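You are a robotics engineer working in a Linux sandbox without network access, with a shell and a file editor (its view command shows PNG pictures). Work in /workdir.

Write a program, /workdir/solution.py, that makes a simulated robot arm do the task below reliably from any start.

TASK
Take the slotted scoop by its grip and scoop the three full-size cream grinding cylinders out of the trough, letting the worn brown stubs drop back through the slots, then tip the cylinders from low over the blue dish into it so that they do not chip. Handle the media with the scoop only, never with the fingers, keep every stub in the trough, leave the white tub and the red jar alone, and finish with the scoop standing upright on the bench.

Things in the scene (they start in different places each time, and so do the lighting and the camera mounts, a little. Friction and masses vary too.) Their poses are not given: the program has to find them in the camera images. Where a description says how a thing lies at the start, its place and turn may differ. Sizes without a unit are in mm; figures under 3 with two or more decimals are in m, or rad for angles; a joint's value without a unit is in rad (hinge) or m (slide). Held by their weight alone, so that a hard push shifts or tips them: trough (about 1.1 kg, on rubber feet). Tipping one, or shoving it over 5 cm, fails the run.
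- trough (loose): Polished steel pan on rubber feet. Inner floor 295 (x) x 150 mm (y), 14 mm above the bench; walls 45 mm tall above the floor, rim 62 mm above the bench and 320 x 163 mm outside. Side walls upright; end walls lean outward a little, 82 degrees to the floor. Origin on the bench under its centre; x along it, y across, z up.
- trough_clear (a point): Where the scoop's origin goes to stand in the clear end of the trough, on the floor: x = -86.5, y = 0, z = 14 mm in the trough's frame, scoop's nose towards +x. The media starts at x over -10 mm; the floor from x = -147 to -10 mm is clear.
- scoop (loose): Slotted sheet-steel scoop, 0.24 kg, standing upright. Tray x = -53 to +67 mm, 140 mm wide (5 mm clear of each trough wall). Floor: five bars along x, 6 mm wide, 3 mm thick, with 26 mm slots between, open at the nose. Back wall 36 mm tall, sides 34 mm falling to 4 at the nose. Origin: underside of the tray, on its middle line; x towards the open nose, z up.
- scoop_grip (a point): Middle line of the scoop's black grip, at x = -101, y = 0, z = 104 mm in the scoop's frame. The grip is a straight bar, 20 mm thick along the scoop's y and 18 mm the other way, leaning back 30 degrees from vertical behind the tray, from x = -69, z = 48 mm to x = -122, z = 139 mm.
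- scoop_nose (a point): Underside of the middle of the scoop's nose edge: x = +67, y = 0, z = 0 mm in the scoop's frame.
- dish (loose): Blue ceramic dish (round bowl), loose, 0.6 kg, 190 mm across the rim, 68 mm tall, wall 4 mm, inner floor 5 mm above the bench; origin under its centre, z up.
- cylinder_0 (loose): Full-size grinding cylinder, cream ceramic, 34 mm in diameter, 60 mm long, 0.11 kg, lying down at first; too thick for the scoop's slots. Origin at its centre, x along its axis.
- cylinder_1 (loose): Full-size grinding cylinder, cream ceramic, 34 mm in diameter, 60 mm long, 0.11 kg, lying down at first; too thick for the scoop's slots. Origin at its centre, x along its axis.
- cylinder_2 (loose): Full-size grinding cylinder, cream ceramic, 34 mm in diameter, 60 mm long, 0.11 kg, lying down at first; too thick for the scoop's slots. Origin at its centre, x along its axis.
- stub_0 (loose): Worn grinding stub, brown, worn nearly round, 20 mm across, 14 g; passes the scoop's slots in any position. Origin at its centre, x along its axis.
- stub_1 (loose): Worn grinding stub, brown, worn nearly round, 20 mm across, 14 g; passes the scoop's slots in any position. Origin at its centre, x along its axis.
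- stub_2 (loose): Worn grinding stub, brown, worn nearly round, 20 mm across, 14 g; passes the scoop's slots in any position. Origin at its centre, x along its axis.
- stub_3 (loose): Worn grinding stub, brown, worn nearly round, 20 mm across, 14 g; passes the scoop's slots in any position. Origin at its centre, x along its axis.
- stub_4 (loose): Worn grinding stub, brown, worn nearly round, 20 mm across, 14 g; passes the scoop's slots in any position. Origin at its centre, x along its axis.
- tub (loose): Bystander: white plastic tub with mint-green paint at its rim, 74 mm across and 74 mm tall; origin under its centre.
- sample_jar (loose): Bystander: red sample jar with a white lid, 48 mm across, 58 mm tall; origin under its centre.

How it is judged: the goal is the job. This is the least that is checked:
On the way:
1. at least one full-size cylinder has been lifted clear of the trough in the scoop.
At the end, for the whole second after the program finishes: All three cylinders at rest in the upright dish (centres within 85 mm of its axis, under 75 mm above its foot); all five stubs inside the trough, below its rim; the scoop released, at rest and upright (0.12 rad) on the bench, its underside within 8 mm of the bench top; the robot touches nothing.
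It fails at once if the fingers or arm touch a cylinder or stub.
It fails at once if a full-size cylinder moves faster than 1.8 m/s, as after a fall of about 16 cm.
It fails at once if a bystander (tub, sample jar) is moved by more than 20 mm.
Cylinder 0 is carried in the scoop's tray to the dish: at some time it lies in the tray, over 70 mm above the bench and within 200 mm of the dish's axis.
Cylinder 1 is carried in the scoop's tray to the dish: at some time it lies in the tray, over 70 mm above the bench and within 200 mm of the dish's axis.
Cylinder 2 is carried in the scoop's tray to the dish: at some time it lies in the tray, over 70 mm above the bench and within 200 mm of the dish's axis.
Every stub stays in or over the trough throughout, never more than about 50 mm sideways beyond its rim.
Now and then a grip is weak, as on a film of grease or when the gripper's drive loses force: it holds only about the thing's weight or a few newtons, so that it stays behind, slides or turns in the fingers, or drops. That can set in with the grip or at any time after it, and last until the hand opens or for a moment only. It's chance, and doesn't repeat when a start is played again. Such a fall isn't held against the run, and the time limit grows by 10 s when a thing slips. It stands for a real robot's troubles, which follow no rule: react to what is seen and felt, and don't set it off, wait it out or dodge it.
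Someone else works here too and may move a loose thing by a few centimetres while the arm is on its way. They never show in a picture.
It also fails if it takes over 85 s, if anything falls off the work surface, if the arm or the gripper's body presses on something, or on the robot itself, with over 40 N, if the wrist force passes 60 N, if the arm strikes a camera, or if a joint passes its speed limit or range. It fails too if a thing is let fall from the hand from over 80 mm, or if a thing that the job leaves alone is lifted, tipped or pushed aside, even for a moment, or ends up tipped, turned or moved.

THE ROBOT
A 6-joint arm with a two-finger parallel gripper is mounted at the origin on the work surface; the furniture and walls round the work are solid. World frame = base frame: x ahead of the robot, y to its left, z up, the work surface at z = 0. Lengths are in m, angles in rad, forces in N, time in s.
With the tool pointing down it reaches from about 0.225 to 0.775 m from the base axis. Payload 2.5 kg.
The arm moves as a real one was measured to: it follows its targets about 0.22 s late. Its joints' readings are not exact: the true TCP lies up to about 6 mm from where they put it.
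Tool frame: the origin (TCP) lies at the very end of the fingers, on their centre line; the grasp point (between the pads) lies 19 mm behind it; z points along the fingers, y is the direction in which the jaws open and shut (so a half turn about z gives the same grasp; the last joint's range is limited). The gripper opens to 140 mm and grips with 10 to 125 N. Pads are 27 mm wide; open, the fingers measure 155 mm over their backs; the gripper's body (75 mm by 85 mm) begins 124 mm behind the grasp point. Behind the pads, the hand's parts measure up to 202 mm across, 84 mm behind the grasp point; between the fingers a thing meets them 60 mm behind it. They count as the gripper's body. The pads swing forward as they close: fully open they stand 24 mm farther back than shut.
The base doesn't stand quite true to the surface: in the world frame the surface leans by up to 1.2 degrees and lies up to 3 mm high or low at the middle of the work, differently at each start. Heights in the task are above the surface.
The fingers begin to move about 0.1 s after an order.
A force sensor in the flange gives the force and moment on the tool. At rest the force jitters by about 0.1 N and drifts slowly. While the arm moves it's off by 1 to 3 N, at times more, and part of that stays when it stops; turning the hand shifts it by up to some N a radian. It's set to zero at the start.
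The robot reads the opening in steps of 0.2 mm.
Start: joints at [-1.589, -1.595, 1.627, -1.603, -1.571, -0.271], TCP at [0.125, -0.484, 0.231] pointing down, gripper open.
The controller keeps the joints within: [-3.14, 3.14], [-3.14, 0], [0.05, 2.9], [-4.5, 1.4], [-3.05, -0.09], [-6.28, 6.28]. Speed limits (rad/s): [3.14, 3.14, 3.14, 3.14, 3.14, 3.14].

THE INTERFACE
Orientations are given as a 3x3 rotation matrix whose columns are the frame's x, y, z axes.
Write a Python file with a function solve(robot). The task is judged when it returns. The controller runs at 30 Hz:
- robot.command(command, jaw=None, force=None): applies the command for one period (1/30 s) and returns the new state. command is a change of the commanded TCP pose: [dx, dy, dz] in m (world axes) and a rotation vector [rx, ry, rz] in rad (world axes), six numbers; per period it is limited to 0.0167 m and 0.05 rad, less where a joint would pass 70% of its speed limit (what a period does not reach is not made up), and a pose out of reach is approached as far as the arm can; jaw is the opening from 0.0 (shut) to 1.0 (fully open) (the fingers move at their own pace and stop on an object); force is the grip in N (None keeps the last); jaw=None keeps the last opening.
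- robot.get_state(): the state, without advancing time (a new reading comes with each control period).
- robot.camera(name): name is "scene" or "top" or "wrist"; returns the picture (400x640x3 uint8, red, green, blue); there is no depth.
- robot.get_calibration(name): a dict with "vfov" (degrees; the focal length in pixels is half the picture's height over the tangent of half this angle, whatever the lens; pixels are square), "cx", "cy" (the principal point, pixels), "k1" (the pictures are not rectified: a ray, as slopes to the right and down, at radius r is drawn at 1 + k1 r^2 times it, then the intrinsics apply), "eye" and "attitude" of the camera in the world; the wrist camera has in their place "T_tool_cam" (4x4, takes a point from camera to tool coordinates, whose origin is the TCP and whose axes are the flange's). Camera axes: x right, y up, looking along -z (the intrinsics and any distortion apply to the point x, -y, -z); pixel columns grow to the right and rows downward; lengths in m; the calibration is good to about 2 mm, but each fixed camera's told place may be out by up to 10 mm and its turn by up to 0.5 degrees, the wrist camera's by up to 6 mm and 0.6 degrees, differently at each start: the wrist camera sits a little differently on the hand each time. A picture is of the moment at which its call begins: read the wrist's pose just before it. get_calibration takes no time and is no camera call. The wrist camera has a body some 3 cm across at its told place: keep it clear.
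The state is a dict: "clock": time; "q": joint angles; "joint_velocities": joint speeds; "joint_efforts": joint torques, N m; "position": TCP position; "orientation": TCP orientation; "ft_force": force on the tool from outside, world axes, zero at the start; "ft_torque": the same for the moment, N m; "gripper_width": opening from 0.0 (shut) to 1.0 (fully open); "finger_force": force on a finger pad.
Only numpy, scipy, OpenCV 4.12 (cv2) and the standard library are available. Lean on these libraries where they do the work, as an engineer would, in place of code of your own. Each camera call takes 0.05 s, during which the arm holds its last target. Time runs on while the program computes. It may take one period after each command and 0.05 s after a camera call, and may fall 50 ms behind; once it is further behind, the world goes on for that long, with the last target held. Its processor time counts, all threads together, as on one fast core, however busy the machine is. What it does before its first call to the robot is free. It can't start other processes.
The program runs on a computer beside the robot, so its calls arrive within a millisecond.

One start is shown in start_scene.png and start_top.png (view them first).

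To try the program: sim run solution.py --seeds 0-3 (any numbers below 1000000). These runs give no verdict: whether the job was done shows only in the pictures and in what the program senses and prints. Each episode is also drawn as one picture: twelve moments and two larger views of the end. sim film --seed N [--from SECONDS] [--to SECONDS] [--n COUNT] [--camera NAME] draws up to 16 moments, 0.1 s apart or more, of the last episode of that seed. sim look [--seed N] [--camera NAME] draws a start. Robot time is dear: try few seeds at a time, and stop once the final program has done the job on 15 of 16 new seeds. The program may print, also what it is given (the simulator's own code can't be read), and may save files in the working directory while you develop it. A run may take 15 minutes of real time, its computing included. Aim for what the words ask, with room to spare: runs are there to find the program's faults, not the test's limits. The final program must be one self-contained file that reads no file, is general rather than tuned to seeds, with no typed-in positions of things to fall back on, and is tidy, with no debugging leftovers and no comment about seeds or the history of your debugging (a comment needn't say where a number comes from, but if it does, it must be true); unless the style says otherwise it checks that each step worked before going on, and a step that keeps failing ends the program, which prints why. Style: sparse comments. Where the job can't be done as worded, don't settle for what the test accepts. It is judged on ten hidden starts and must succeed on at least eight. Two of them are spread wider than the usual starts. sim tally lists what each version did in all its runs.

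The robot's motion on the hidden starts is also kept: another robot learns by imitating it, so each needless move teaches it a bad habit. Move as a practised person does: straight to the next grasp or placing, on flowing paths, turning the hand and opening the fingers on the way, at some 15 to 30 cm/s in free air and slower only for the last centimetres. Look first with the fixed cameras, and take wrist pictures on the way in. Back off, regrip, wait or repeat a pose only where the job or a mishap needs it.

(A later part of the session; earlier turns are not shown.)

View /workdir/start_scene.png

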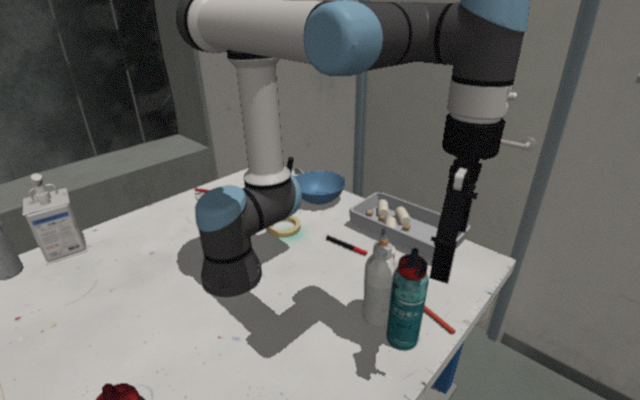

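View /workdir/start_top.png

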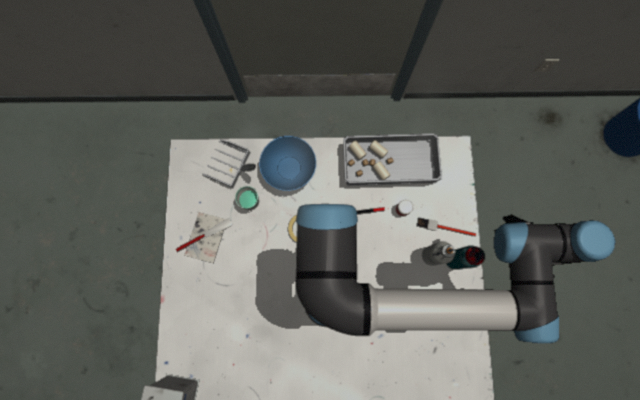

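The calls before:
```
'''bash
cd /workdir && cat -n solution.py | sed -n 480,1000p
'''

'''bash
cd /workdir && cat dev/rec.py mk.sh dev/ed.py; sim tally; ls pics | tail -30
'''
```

```text
   480	    return mask.sum() * CELL ** 2 / CYLINDER_AREA
   481	
   482	
   483	def dish_contents(view, foot):
   484	    uv = view.project(foot + DISH_PLANE)
   485	    pale = (sample(view.yellowness(), uv) > 0.02) & (sample(view.clear, uv, cv2.BORDER_CONSTANT) > 0.5)
   486	    inside = norm(view.locate(uv, foot[2] + DISH_EDGE)[..., :2] - foot[:2], axis=-1) < DISH_RADIUS - 0.004
   487	    return cylinders_worth(opened(cv2.morphologyEx(opened(pale & inside, 5), cv2.MORPH_CLOSE, disc(5)), 11))
   488	
   489	
   490	def grip_shows(view, T):
   491	    on, past = (np.median(sample(view.grey, view.project(at(T, patch)))) for patch in (ON_GRIP, PAST_GRIP))
   492	    return on < 0.6 * past
   493	
   494	
   495	# ---------------------------------------------------------------- motion
   496	
   497	PERIOD, HALF_PICTURE = 1 / 30, 0.025
   498	DOWN = np.diag([1.0, -1, -1, 1])
   499	
   500	
   501	class Stroke:
   502	    """One smooth move of the hand, straight for a point (pivot) fixed in it."""
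   503	
   504	    def __init__(self, start, end, pivot, begin, speed, turn, ramp):
   505	        self.start, self.change, self.pivot, self.begin = start, end - start, pivot, begin
   506	        self.origin = self.lever(0)
   507	        self.travel = self.change[:3] + self.lever(1) - self.origin
   508	        longest = max(norm(self.travel), norm(self.change[:3]))
   509	        angle = norm(self.change[3:])
   510	        self.ramp = min(ramp, 0.12 + np.sqrt(2 * longest + 0.5 * angle))
   511	        self.cruise = max(longest / speed, angle / turn, self.ramp)
   512	        self.finish = begin + self.cruise + self.ramp
   513	
   514	    def lever(self, s):
   515	        return at(pose((0, 0, 0), *(self.start[3:] + s * self.change[3:])) @ DOWN, self.pivot)
   516	
   517	    def done(self, t):
   518	        def run_up(u):
   519	            v = min(max(u, 0), self.ramp)
   520	            return (v - np.sin(np.pi * v / self.ramp) * self.ramp / np.pi) / 2 + max(u - self.ramp, 0)
   521	
   522	        s = (run_up(t - self.begin) - run_up(t - self.begin - self.cruise)) / self.cruise
   523	        return np.r_[s * self.travel - self.lever(s) + self.origin, s * self.change[3:]]
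   524	
   525	
   526	class Arm:
   527	    """Adds up overlapping strokes, so that moves blend and can be corrected on the way."""
   528	
   529	    def __init__(self, robot):
   530	        self.robot, self.state = robot, robot.get_state()
   531	        self.sent = self.tcp()
   532	        self.goal = self.now = np.r_[self.sent[:3, 3], angles(self.sent @ DOWN)]
   533	        self.strokes, self.time, self.owed = [], 0.0, 0.0
   534	        self.jaw = self.squeeze = None
   535	        self.forces = deque([self.state["ft_force"]], maxlen=12)
   536	
   537	    def clock(self):
   538	        return self.state["clock"]
   539	
   540	    def tcp(self):
   541	        return frame(self.state["orientation"], self.state["position"])
   542	
   543	    def target(self):
   544	        return pose(self.goal[:3], *self.goal[3:]) @ DOWN
   545	
   546	    def force(self, periods=2):
   547	        return np.mean(list(self.forces)[-periods:], axis=0)
   548	
   549	    def aim(self, T, speed=0.27, turn=0.9, ramp=0.45, pivot=(0, 0, 0)):
   550	        end = np.r_[T[:3, 3], angles(T @ DOWN)]
   551	        # Of the two ways round, take the one that goes with the swing of the base.
   552	        swing = self.goal[3] + wrap(np.arctan2(end[1], end[0]) - np.arctan2(self.goal[1], self.goal[0])) / 2
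   553	        end[3] = swing + wrap(end[3] - swing)
   554	        self.strokes.append(Stroke(self.goal, end, pivot, self.time, speed, turn, ramp))
   555	        self.goal = end
   556	        return self.strokes[-1].finish
   557	
   558	    def halt(self, gently=False):
   559	        """Stops where the hand is, not where its target has got to, or gently halfway between the two."""
   560	        T = self.tcp()
   561	        behind = np.r_[T[:3, 3] - self.now[:3], wrap(angles(T @ DOWN) - self.now[3:])]
   562	        self.strokes, self.goal = [], self.now + behind * (0.4 if gently else 1)
   563	
   564	    def step(self, ahead=0.0):
   565	        """One period. The time a picture takes is made up half before it (ahead) and half after it."""
   566	        clock = self.clock()
   567	        extra = float(np.clip(self.owed + ahead, 0, HALF_PICTURE))
   568	        elbow_pace = PERIOD * max(self.state["q"][2], 0.3) / 0.75
   569	        self.time += min(PERIOD + extra, elbow_pace)
   570	        self.strokes = [s for s in self.strokes if s.finish > self.time]
   571	        self.now = self.goal - sum(s.change - s.done(self.time) for s in self.strokes)
   572	        T = pose(self.now[:3], *self.now[3:]) @ DOWN
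   573	        move = T[:3, 3] - self.sent[:3, 3]
   574	        turn = Rotation.from_matrix(T[:3, :3] @ self.sent[:3, :3].T).as_rotvec()
   575	        share = 1 / max(1, norm(move) / 0.016, norm(turn) / 0.048)
   576	        self.sent = frame(Rotation.from_rotvec(share * turn).as_matrix() @ self.sent[:3, :3], self.sent[:3, 3] + share * move)
   577	        self.state = self.robot.command(share * np.r_[move, turn], jaw=self.jaw, force=self.squeeze)
   578	        self.owed = float(np.clip(self.owed - extra + self.clock() - clock - PERIOD, -HALF_PICTURE, 0.04))
   579	        self.forces.append(self.state["ft_force"])
   580	
   581	    def rest(self, seconds):
   582	        for _ in range(round(seconds / PERIOD)):
   583	            self.step()
   584	
   585	    def view(self, name):
   586	        cal = self.robot.get_calibration(name)
   587	        if name != "wrist":
   588	            return View(self.robot.camera(name), cal, frame(cal["attitude"], cal["eye"]))
   589	        state = self.robot.get_state()
   590	        hand = frame(state["orientation"], state["position"])
   591	        return View(self.robot.camera(name), cal, hand @ cal["T_tool_cam"], hand)
   592	
   593	
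   594	# ---------------------------------------------------------------- the job
   595	
   596	# The hand's pose in the scoop's frame: leaning back a little, with the wrist camera over the tray.
   597	HAND_LEAN = 10 * DEG
   598	GRASP = pose(GRIP, pitch=-HAND_LEAN) @ DOWN @ pose((0, 0, 0.024))
   599	WRIST = (0, 0, -0.343)
   600	CARRY_Z = 0.095
   601	DIP, CRADLE = 3 * DEG, -20 * DEG
   602	LIP = NOSE - [0.04, 0, 0]
   603	LAST_SWEEP_TIME = 60
   604	
   605	STANDING, KNOWN = spread([50, 50, 10], [0.8, 0.8, 20]), spread([50, 50, 3], [0.7, 0.7, 20])
   606	FINE = lattice(x=(4.5, 1.5), y=(4.5, 1.5), z=(3, 3), yaw=(1.5, 0.75))
   607	FIRST_SIGHT = lattice(x=(24, 6), y=(24, 6), z=(20, 4), yaw=(4, 2))
   608	MOVED = lattice(x=(48, 6), y=(48, 6), yaw=(15, 3))
   609	SCOOP_FINE = lattice(x=(6, 2), y=(6, 1.5), z=(8, 4), yaw=(2, 1))
   610	IN_HAND = spread([3, 2, 3], [0.1, 0.7, 1.0])
   611	HAND_FINE = lattice(x=(1.5, 1.5), y=(2, 1), z=(3, 3), yaw=(1, 1))
   612	HAND_FIRST = lattice(x=(9, 3), y=(10, 2), z=(6, 6))
   613	HAND_SLIP = lattice(x=(12, 3), z=(18, 6), pitch=(9, 3))
   614	
   615	
   616	class Job:
   617	    def __init__(self, robot):
   618	        self.arm = Arm(robot)
   619	        self.held = self.seat = self.home = None
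   620	        self.holds, self.hold_scores = deque(maxlen=3), deque(maxlen=8)
   621	        self.browns, self.loads, self.perched = deque(maxlen=3), [], False
   622	        self.sightings = []
   623	        self.scoop_seen = self.trough_seen = self.dish_seen = False
   624	        self.tints, self.tint = [], 0.07
   625	        self.looked, self.doubts, self.delivered = 0.0, 0, 0
   626	
   627	    # ---- moving
   628	
   629	    def go(self, target, lead=0.0, watch=None, stop=None, pivot=NOSE, every=0.35, gently=False, **how):
   630	        """Moves the scoop (or the empty hand, as if it held it) to target(), which follows what is seen.
   631	        Returns `lead` seconds before the end so that the next move blends in, or True once stop() holds."""
   632	        arm = self.arm
   633	
   634	        def aim(**how):
   635	            held = inv(GRASP) if self.held is None else self.held
   636	            return arm.aim(target() @ inv(held), pivot=at(held, pivot), **how)
   637	
   638	        finish, patience = aim(**how), 4
   639	        while finish - arm.time > lead:
   640	            due = (watch or self.seat is not None) and arm.clock() - self.looked > every
   641	            arm.step(HALF_PICTURE if due else 0)
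   642	            self.feel_hold()
   643	            if due:
   644	                self.look(watch)
   645	                before = arm.goal
   646	                done = aim(speed=0.15, ramp=0.2)
   647	                if norm(arm.goal[:3] - before[:3]) > 0.005 and patience and done > finish:
   648	                    finish, patience = done, patience - 1
   649	            if stop and stop():
   650	                arm.halt(gently)
   651	                return True
   652	        return False
   653	
   654	    def guard(self, newtons):
   655	        zero = self.arm.force(12)
   656	        return lambda: norm(self.arm.force() - zero) > newtons
   657	
   658	    def scoop_in(self, base):
   659	        return inv(base) @ self.arm.tcp() @ self.held
   660	
   661	    def rise(self, height, lead, **how):
   662	        """Straight up, until the scoop's lowest corner is that far above the bench."""
   663	        T = self.arm.target() @ self.held
   664	        T[2, 3] += max(self.home[2, 3] + height - at(T, FOOTPRINT)[:, 2].min(), 0)
   665	        self.go(lambda: T, lead, **how)
   666	
   667	    # ---- watching
   668	
   669	    def survey(self):
   670	        for _ in range(3):
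   671	            view = self.arm.view("top")
   672	            found = {"trough": find_trough(view), "scoop": find_scoop(view), "dish": find_dish(view)}
   673	            missing = [name for name, least in (("trough", 0.2), ("scoop", 0.3), ("dish", 0.4)) if found[name][1] < least]
   674	            if not missing:
   675	                self.trough, self.scoop, self.dish = (f[0] for f in found.values())
   676	                self.trough_guess = self.trough
   677	                return
   678	        raise Failure("the top camera does not show the " + " or the ".join(missing))
   679	
   680	    def look(self, watch=None):
   681	        self.looked = self.arm.clock()
   682	        view = self.arm.view("wrist")
   683	        if self.seat is not None:
   684	            self.see_hold(view)
   685	        view.hide_fingers()
   686	        if watch:
   687	            watch(view)
   688	        return view
   689	
   690	    def feel_hold(self):
   691	        state = self.arm.state
   692	        if self.held is not None and state["gripper_width"] < 0.08:
   693	            raise Slip("the scoop left the fingers")
   694	        if self.seat is not None and state["finger_force"] < 40:
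   695	            raise Slip("the grip lost its force")
   696	
   697	    def see_hold(self, view):
   698	        """Follows small shifts of the scoop in the fingers; a large one is a slip."""
   699	        usual = 0.85 * np.median(self.hold_scores) if len(self.hold_scores) > 1 else 1.0
   700	        T, score, _ = fit(view, TRAY, view.hand @ self.anchor, IN_HAND, HAND_FINE, HAND_SLIP if self.holds else HAND_FIRST,
   701	                          0.04 if self.holds else 0, usual)
   702	        held = inv(view.hand) @ T
   703	        shift = untwist(inv(self.seat) @ held, GRIP)
   704	        lost = score < 0.17 or (score < 0.33 and not grip_shows(view, T))
   705	        if lost or norm(shift[:3]) > 0.025 or norm(shift[3:]) > 15 * DEG:
   706	            self.doubts += 1
   707	            self.looked -= 1
   708	            if self.doubts > 1:
   709	                raise Slip("the scoop moved in the fingers")
   710	        else:
   711	            self.doubts = 0
   712	            change = untwist(inv(self.anchor) @ held, GRIP)
   713	            if not self.holds or norm(change[:3]) > 0.005 or norm(change[3:]) > 2 * DEG:
   714	                self.anchor = held
   715	            self.holds.append(held)
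   716	            self.hold_scores.append(score)
   717	            self.held = median_pose(self.holds, GRIP)
   718	        view.hide([at(view.hand @ self.held, solid) for solid in SCOOP_SOLIDS])
   719	
   720	    def watch_scoop(self, view):
   721	        standing = lean(self.scoop) < 5 * DEG
   722	        T, score, seen = fit(view, SCOOP, self.scoop, STANDING if standing else FREE, SCOOP_FINE, MOVED, 0.02, 0.45)
   723	        self.scoop_seen = seen > 0.6 and score > 0.27
   724	        if self.scoop_seen:
   725	            self.scoop = upright(T) if standing else T
   726	
   727	    def size_up_trough(self, view):
   728	        """The empty hand has the best view of how high the trough stands and how it leans."""
   729	        if len(self.sightings) < 4:
   730	            T, score, seen = fit(view, TROUGH, self.trough_guess, STANDING, FINE, FIRST_SIGHT)
   731	            if seen > 0.5 and score > 0.3:
   732	                self.sightings.append(T)
   733	                self.trough = median_pose(self.sightings, TROUGH.pivot)
   734	                self.tints.append(cream_tint(view, T))
   735	                self.tint = float(np.clip(np.median(self.tints), 0.045, 0.15))
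   736	
   737	    def watch_trough(self, view, coarse=None):
   738	        T, score, seen = fit(view, TROUGH, self.trough, KNOWN, FINE, coarse, 0.07)
   739	        self.trough_seen = seen > 0.3 and score > 0.28
   740	        if self.trough_seen:
   741	            tilt = (angles(T) + angles(self.trough)) / 2
   742	            self.trough = T if coarse is None else pose(T[:3, 3], angles(T)[0], *np.clip(tilt[1:], -2 * DEG, 2 * DEG))
   743	
   744	    def watch_dish(self, view):
   745	        foot, share = fit_dish(view, self.dish, 0.004)
   746	        if share > 0.35:
   747	            self.dish, self.dish_seen = foot, True
   748	
   749	    def watch_tray(self, view):
   750	        T = view.hand @ self.held
   751	        cream, brown = tray_contents(view, T, self.tint)
   752	        self.perched = across_tips(cream)
   753	        if at(inv(self.trough) @ T, HEEL)[2] > 0.05:
   754	            self.loads.append(cylinders_worth(cream) / 1.1)
   755	            if not self.browns or norm(T[:3, 3] - self.browns[-1][0]) > 0.012:
   756	                self.browns.append((T[:3, 3], brown))
   757	
   758	    def stub_aboard(self):
   759	        """Stubs on the trough's floor drift along the slots; one in the tray keeps its place, or hides a bar."""
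   760	        if len(self.browns) < 2:
   761	            return False
   762	        masks = [mask for _, mask in self.browns]
   763	        if (opened(masks[-1] & masks[-2], 7) & OVER_BARS).sum() > 12:
   764	            return True
   765	        fixed = opened(np.logical_and.reduce(masks), 7)
   766	        count, labels = cv2.connectedComponents(fixed)
   767	        for blob in (labels == i for i in range(1, count if len(masks) == 3 else 1)):
   768	            near = cv2.dilate(blob.astype(np.uint8), disc(9)) > 0
   769	            if blob.sum() > 0.6 * (np.logical_or.reduce(masks) & near).sum():
   770	                return True
   771	        return False
   772	
   773	    def over_trough(self, T):
   774	        return (np.abs(at(inv(self.trough) @ T, FOOTPRINT)[:, :2]) < [0.165, 0.085]).all()
   775	
   776	    # ---- taking the scoop and putting it down
   777	
   778	    def grasp_pose(self):
   779	        """The scoop's pose, turned about the grip where the hand would otherwise lean too far."""
   780	        pitch = angles(self.scoop)[1]
   781	        return self.scoop @ twist(np.r_[0, 0, 0, 0, np.clip(pitch, -15 * DEG, 35 * DEG) - pitch, 0], GRIP)
   782	
   783	    def approach_from_start(self):
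   784	        arm = self.arm
   785	        arm.aim(pose((0, 0, 0.05)) @ arm.target())
   786	
   787	        def watch(view):
   788	            near = norm(view.hand[:2, 3] - at(self.scoop, GRIP)[:2]) < 0.24
   789	            (self.watch_scoop if near else self.size_up_trough)(view)
   790	
   791	        self.go(lambda: self.scoop @ pose((-0.045, 0, 0.08)), 0.45, watch, pivot=GRIP, turn=1.1)
   792	
   793	    def pick_up(self):
   794	        arm = self.arm
   795	        arm.jaw = 0.65
   796	        speed = 0.13 if lean(self.scoop) < 5 * DEG else 0.04
   797	        if self.go(self.grasp_pose, 0, self.watch_scoop, self.guard(10), pivot=GRIP, speed=speed, every=0.25):
   798	            raise Slip("the hand met something on the way to the grip")
   799	        if not self.scoop_seen:
   800	            raise Slip("the scoop is not where it was")
   801	        arm.jaw, arm.squeeze = 0.0, 125
   802	        for _ in range(30):
   803	            arm.step()
   804	            if arm.state["finger_force"] > 60:
   805	                break
   806	        self.held = self.seat = self.anchor = inv(arm.tcp()) @ self.scoop
   807	        self.holds.clear()
   808	        self.hold_scores.clear()
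   809	        self.doubts = 0
   810	        if self.home is None:
   811	            self.home = self.scoop
   812	            self.dish[2] = self.home[2, 3]
   813	        if arm.state["gripper_width"] > 0.2:
   814	            raise Slip("the fingers closed on something else")
   815	        self.feel_hold()
   816	
   817	    def free_spot(self):
   818	        """Where the scoop first stood, moved aside if the dish or the trough has come close."""
   819	        outline = np.array([(x, y, 0) for x in (-53, -20, 20, 67) for y in (-70, -35, 0, 35, 70)]) * MM
   820	
   821	        def cost(shift):
   822	            points = at(self.home, outline) + shift
   823	            to_dish = norm((points - self.dish)[:, :2], axis=1) - DISH_RADIUS
   824	            to_trough = (np.abs(at(inv(self.trough), points)[:, :2]) - [0.16, 0.082]).max(1)
   825	            return 20 * max(0.008 - min(to_dish.min(), to_trough.min()), 0) + norm(shift)
   826	
   827	        inward = self.home[:3, 3] * [-1, -1, 0]
   828	        shifts = [s for s in lattice(x=(60, 10), y=(60, 10))[:, :3] if s @ inward > -0.012]
   829	        return pose(min(shifts, key=cost)) @ self.home
   830	
   831	    def lower_onto(self, spot, pitch):
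   832	        """Sets the scoop down, its lower end first, and lets go."""
   833	        arm = self.arm
   834	        end = NOSE if pitch > 0 else HEEL
   835	
   836	        def tilted(z, pitch):
   837	            return placed(spot, end, end + [0, 0, z], pitch)
   838	
   839	        def reachable(pitch):
   840	            return norm(at(tilted(0, pitch) @ inv(self.held), WRIST)[:2]) < 0.82
   841	
   842	        landed = self.guard(4)
   843	        if at(inv(spot) @ arm.target() @ self.held, end)[2] > 0.012:
   844	            self.go(lambda: tilted(0.011, pitch), 0.3, stop=self.guard(8), speed=0.14, ramp=0.35)
   845	        if abs(pitch) > 2 * DEG:
   846	            pitch = next(filter(reachable, np.arange(0, pitch, 5 * DEG)), max(pitch, 0))
   847	            self.go(lambda: tilted(0.004, pitch), 0.1, stop=self.guard(8), pivot=end, speed=0.1, turn=0.5, ramp=0.25)
   848	        self.go(lambda: tilted(-0.008, pitch), stop=landed, speed=0.02, ramp=0.15, every=np.inf)
   849	        self.scoop = arm.tcp() @ self.held
   850	        self.open_hand()
   851	
   852	    def open_hand(self):
   853	        self.arm.jaw, self.held, self.seat = 0.65, None, None
   854	        self.arm.rest(0.3)
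   855	
   856	    def put_down(self):
   857	        spot = self.free_spot()
   858	        self.rise(CARRY_Z, 0.6)
   859	        self.go(lambda: spot @ pose((0, 0, 0.105)), 0.35)
   860	        self.lower_onto(spot, 0.0)
   861	        self.scoop, self.scoop_seen = upright(self.scoop), False
   862	        away = self.arm.target() @ pose((0, 0, -0.09)) @ inv(GRASP)
   863	        self.go(lambda: away, speed=0.2)
   864	        T, score, _ = fit(self.look(), SCOOP, self.scoop, FREE, SCOOP_FINE, MOVED, 0.02, 0.35)
   865	        if score < 0.25 or lean(T) > 6 * DEG or abs(T[2, 3] - self.home[2, 3]) > 0.012:
   866	            raise Slip("the scoop does not stand flat on the bench")
   867	
   868	    def recover(self):
   869	        """Ends with the scoop at rest, its pose known and the open hand ready to take it again."""
   870	        arm = self.arm
   871	        arm.halt(gently=True)
   872	        arm.rest(0.3)
   873	        self.seat = None
   874	        if self.held is not None and 0.08 < arm.state["gripper_width"] < 0.2:
   875	            view = self.look()
   876	            swung = [view.hand @ self.held @ twist(np.r_[0, 0, 0, 0, a * DEG, 0], GRIP) for a in range(-20, 71, 10)]
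   877	            T, score = search(view, TRAY, swung, SWUNG_SLIDE, spread([20, 2, 20], [0.5, 4, 1]), HAND_FINE)
   878	            self.held = inv(view.hand) @ (T if score > 0.22 else swung[6])
   879	            self.set_down_slipped()
   880	            self.look(self.watch_scoop)
   881	            if self.scoop_seen:
   882	                return
   883	        self.find_again()
   884	
   885	    def set_down_slipped(self):
   886	        T = self.arm.tcp() @ self.held
   887	        yaw, pitch, _ = angles(T)
   888	        end = NOSE if pitch > 0 else HEEL
   889	        x, y, z = at(inv(self.trough) @ T, end)
   890	        flat = placed(self.trough, end, (np.clip(x, end[0] + CLEAR_X, END_X - NOSE[0] + end[0]), 0, FLOOR), 0)
   891	        if abs(x) < 0.16 and abs(y) < 0.02 and z < RIM + 0.02:
   892	            spot = flat
   893	        elif norm(at(T, end)[:2] - at(self.home, end)[:2]) < 0.03 and at(T, end)[2] < self.home[2, 3] + 0.05:
   894	            spot = placed(pose([*at(T, end)[:2], self.home[2, 3]], yaw), end, (0, 0, 0), 0)
   895	        else:
   896	            spot = self.free_spot()
   897	            self.rise(CARRY_Z, 0.3, speed=0.12)
   898	            self.go(lambda: placed(spot, end, end + [0, 0, CARRY_Z], pitch), 0.2, speed=0.18)
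   899	        if abs(pitch) < 2 * DEG and norm(T[:3, 3] - spot[:3, 3]) < 0.005:
   900	            self.scoop = T
   901	            self.open_hand()
   902	        else:
   903	            self.lower_onto(spot, pitch)
   904	
   905	    def find_again(self):
   906	        arm = self.arm
   907	        last = self.scoop if self.held is None else arm.tcp() @ self.held
   908	        bench = 0.0 if self.home is None else self.home[2, 3]
   909	        self.open_hand()
   910	        arm.jaw = 1.0
   911	        lookout = pose(at(last, GRIP) * [1, 1, 0], angles(last)[0])
   912	        for back, height in ((0.03, 0.22), (0.12, 0.27), (-0.07, 0.27)):
   913	            self.go(lambda: placed(lookout, GRIP, (-back, 0, height), 0), pivot=GRIP, speed=0.2)
   914	            arm.rest(0.15)
   915	            T, score = find_fallen_scoop(self.look(), last, bench)
   916	            if score > 0.3:
   917	                break
   918	        else:
   919	            raise Failure("the scoop fell and cannot be found")
   920	        if abs(angles(T)[2]) > 35 * DEG or angles(T)[1] < -42 * DEG:
   921	            raise Failure("the scoop fell over so that its grip cannot be taken")
   922	        self.scoop = upright(T) if lean(T) < 4 * DEG else T
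   923	        self.go(lambda: self.grasp_pose() @ pose((-0.015, 0, 0.075)), 0.3, self.watch_scoop, pivot=GRIP, speed=0.2)
   924	
   925	    # ---- scooping and pouring
   926	
   927	    def enter_trough(self):
   928	        """Flat into the clear end; nose first along the end wall if something lies there."""
   929	        def spot(z, x=CLEAR_X + NOSE[0], pitch=DIP):
   930	            return placed(self.trough, NOSE, (x, 0, z), pitch)
   931	
   932	        def watch(view):
   933	            self.watch_trough(view, MOVED if at(self.scoop_in(self.trough), NOSE)[2] > 0.08 else None)
   934	
   935	        if abs(angles(GRASP @ self.held)[1]) > 8 * DEG:
   936	            raise Slip("the scoop sits askew in the fingers")
   937	        steep = False
   938	        for _ in range(4):
   939	            self.rise(CARRY_Z, 0.45, speed=0.2)
   940	            self.trough_seen = False
   941	            self.go(lambda: spot(CARRY_Z), 0.25, watch)
   942	            if not self.trough_seen:
   943	                self.look(watch)
   944	            if not self.trough_seen:
   945	                continue
   946	            way = [()]
   947	            if steep:
   948	                self.go(lambda: spot(CARRY_Z, -0.105, 55 * DEG), 0.2, speed=0.2)
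   949	                way = [(-0.105, 55 * DEG), (-0.035, 35 * DEG), ()]
   950	            blocked = any(self.go(lambda: spot(FLOOR + 0.006, *via), 0.3, None if steep else watch, self.guard(6),
   951	                                  speed=0.09, turn=0.6, ramp=0.35, every=0.25) for via in way)
   952	            if not blocked:
   953	                self.zero = self.arm.force(12)
   954	                if self.touch_floor(CLEAR_X + NOSE[0]):
   955	                    return
   956	            steep = at(self.scoop_in(self.trough), NOSE)[2] < RIM - 0.01
   957	        raise Failure("the scoop does not get down to the trough's floor")
   958	
   959	    def touch_floor(self, x):
   960	        def felt():
   961	            return self.arm.force() - self.zero
   962	
   963	        touched = self.go(lambda: placed(self.trough, NOSE, (x, 0, FLOOR - 0.009), DIP), stop=lambda: norm(felt()) > 3.5,
   964	                          speed=0.014, ramp=0.15, every=np.inf)
   965	        self.floor = at(self.scoop_in(self.trough), NOSE)[2]
   966	        return touched and self.floor < FLOOR + 0.003 and felt()[2] > norm(felt()[:2])
   967	
   968	    def sweep(self):
   969	        """Slides the nose along the floor, pressing lightly, up to the end wall."""
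   970	        start, touch = self.trough[:3, 3], self.floor
   971	
   972	        def spot(x, y=0.0):
   973	            return placed(self.trough, NOSE, (x, y, self.floor), DIP)
   974	
   975	        def push(periods):
   976	            return (self.zero - self.arm.force(periods)) @ self.trough[:3, 0]
   977	
   978	        def shoved():
   979	            return (self.trough[:3, 3] - start) @ self.trough[:3, 0]
   980	
   981	        def watch(view):
   982	            self.watch_trough(view)
   983	            press = (self.arm.force(6) - self.zero)[2]
   984	            self.floor = np.clip(self.floor + 0.00012 * (press - 3), touch - 0.002, touch + 0.004)
   985	
   986	        for attempt, y in enumerate((0, 0.003, -0.003, 0)):
   987	            jammed = self.go(lambda: spot(END_X - 0.001, y), 0, watch, lambda: push(3) > 7.5 or shoved() > 0.012 + 0.005 * attempt,
   988	                             speed=0.07 if attempt == 0 else 0.04)
   989	            x = at(self.scoop_in(self.trough), NOSE)[0]
   990	            if not jammed or x > END_X - 0.008 or shoved() > 0.025:
   991	                return
   992	            self.go(lambda: spot(x - 0.015), 0.1, speed=0.08, ramp=0.25)
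   993	
   994	    def cradle(self):
   995	        """Raises the nose along the end wall so that the cylinders roll back, then draws it away from the
   996	        wall, so that one left on the tips can only fall back into the trough."""
   997	        x = at(inv(self.trough) @ self.arm.target() @ self.held, NOSE)[0] - 0.116
   998	
   999	        def tilt(back, z, pitch, lead, y=0.0, turn=0.4):
  1000	            self.go(lambda: placed(self.trough, HEEL, (x - back, y, self.floor + z), pitch), lead, self.watch_tray,
```

```text


import pickle as _pk, time as _tm, builtins as _b, traceback as _tb
_solve = solve
_L = []
_J = []
_F = []
def _f(x):
    if isinstance(x, str) or x is None: return str(x)
    if np.shape(x) == (4, 4): return str(np.round(np.r_[x[:3, 3] * 1e3, angles(x) / DEG], 1))
    return str(np.round(np.float64(x), 3))
def _note(*a, show=False):
    line = f'{_J[0].arm.clock():.2f} ' + ' '.join(_f(x) for x in a); _L.append(line); _F[0].write(line + ' F' + str(_J[0].arm.force().round(1)) + '\n')
    if show: _b.print(line)
def _wrap(name, after, show=False):
    orig = getattr(Job, name)
    def w(s, *a, **k):
        r = orig(s, *a, **k); _note(name, *after(s, r), show=show); return r
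    setattr(Job, name, w)
_init = Job.__init__
def _i(s, r): _init(s, r); _J.append(s)
Job.__init__ = _i
_fit = fit
_last = [None]
def fit(*a, **k):
    r = _fit(*a, **k); _last[0] = r; return r
_wrap('survey', lambda s, r: (s.trough, s.scoop, s.dish))
_wrap('see_hold', lambda s, r: (untwist(GRASP @ s.held, GRIP) / spread([1] * 3, [1] * 3), _last[0][1], s.doubts))
_wrap('watch_scoop', lambda s, r: _last[0])
_wrap('size_up_trough', lambda s, r: _last[0])
_wrap('watch_trough', lambda s, r: (*_last[0], s.scoop_in(s.trough) @ pose(NOSE)))
_wrap('watch_dish', lambda s, r: (s.dish, s.dish_seen))
_wrap('watch_tray', lambda s, r: (s.loads[-1:], s.stub_aboard(), s.perched))
_wrap('enter_trough', lambda s, r: (s.floor,), True)
_wrap('sweep', lambda s, r: (s.scoop_in(s.trough) @ pose(NOSE),), True)
_wrap('carry_to_dish', lambda s, r: (r, s.loads), True)
_wrap('cradle', lambda s, r: (), True)
_wrap('shake', lambda s, r: (), True)
_wrap('pour', lambda s, r: (s.delivered,))
_wrap('recover', lambda s, r: (s.scoop,), True)
_wrap('set_down_slipped', lambda s, r: (s.scoop,), True)
_dc = dish_contents
_D = []
def dish_contents(*a):
    r = _dc(*a); _D.append(round(r, 2)); return r
_ff = find_fallen_scoop
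def find_fallen_scoop(*a):
    r = _ff(*a); _note('fallen', *r, show=True); return r
EMULATE = {}
class _Rec:
    def __init__(s, r): s.r, s.log, s.tr, s.t0 = r, [], [], None
    def get_state(s): return s.r.get_state()
    def get_calibration(s, n): return s.r.get_calibration(n)
    def camera(s, n):
        st = s.r.get_state(); im = s.r.camera(n); s.log.append((n, st, im)); return im
    def command(s, c, jaw=None, force=None):
        if EMULATE: jaw, force = EMULATE['f'](s, jaw, force)
        st = s.r.command(c, jaw=jaw, force=force); s.tr.append((np.array(c), st, jaw)); return st
def solve(robot):
    np.set_printoptions(suppress=True, linewidth=200)
    r = _Rec(robot)
    cal = {n: robot.get_calibration(n) for n in ('scene', 'top', 'wrist')}
    _F.append(open(f'/workdir/data/live_{int(abs(cal["top"]["eye"][0]) * 1e6) % 1000:03d}.txt', 'w', buffering=1))
    try: _solve(r)
    except BaseException: _b.print(_tb.format_exc()[-400:])
    _b.print('dish', [float(d) for d in _D], 'final', *[_f(x) for x in _last[0]])
    try: r.camera('top')
    except BaseException: pass
    name = f'/workdir/data/r_{int(abs(cal["top"]["eye"][0]) * 1e6) % 1000:03d}' + f'_{int(_tm.time()) % 100000}'
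    _pk.dump((cal, r.log, r.tr), open(name + '.pkl', 'wb')); open(name + '.txt', 'w').write('\n'.join(_L)); _b.print(name)
cat solution.py dev/rec.py > dev/run.py
s=open('/workdir/solution.py').read()
def rep(a,b):
    global s
    assert s.count(a)==1,(s.count(a),a)
    s=s.replace(a,b)
def block(a,b,new):
    global s
    i=s.index(a); j=s.index(b,i); s=s[:i]+new+s[j:]
def save(): open('/workdir/solution.py','w').write(s)
version 1, dev/p0.py: 1 runs, on seeds 2; peak wrist force 0 N, highest fall 0 mm, largest shift of a thing to be left alone 0 mm
version 2, dev/p1.py: 1 runs, on seeds 2; peak wrist force 1 N, highest fall 0 mm, largest shift of a thing to be left alone 0 mm
version 3, dev/run.py: 1 runs, on seeds 2; peak wrist force 12 N, highest fall 0 mm, largest shift of a thing to be left alone 0 mm
version 4, dev/run.py: 1 runs, on seeds 2; peak wrist force 16 N, highest fall 14 mm, largest shift of a thing to be left alone 0 mm
version 5, dev/run.py: 4 runs, on seeds 8,14,20,23; peak wrist force 13 N, highest fall 31 mm, largest shift of a thing to be left alone 0 mm
version 6, dev/run.py: 4 runs, on seeds 23,25,40,52; peak wrist force 60 N, highest fall 49 mm, largest shift of a thing to be left alone 0 mm
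version 7, dev/run_cap.py: 1 runs, on seeds 23; peak wrist force 15 N, highest fall 0 mm, largest shift of a thing to be left alone 0 mm
version 8, dev/run.py: 4 runs, on seeds 11,23,40,45; peak wrist force 34 N, highest fall 80 mm, largest shift of a thing to be left alone 0 mm
The program as it stands hasn't run.
look_42.png
look_43.png
look_44.png
look_45.png
look_46.png
look_47.png
look_48.png
look_49.png
look_5.png
look_50.png
look_51.png
look_52.png
look_53.png
look_54.png
look_55.png
look_56.png
look_57.png
look_58.png
look_59.png
look_6.png
look_60.png
look_61.png
look_62.png
look_7.png
look_8.png
look_9.png
part_0_2.png
part_1_23.png
part_2_23.png
part_3_23.png
```

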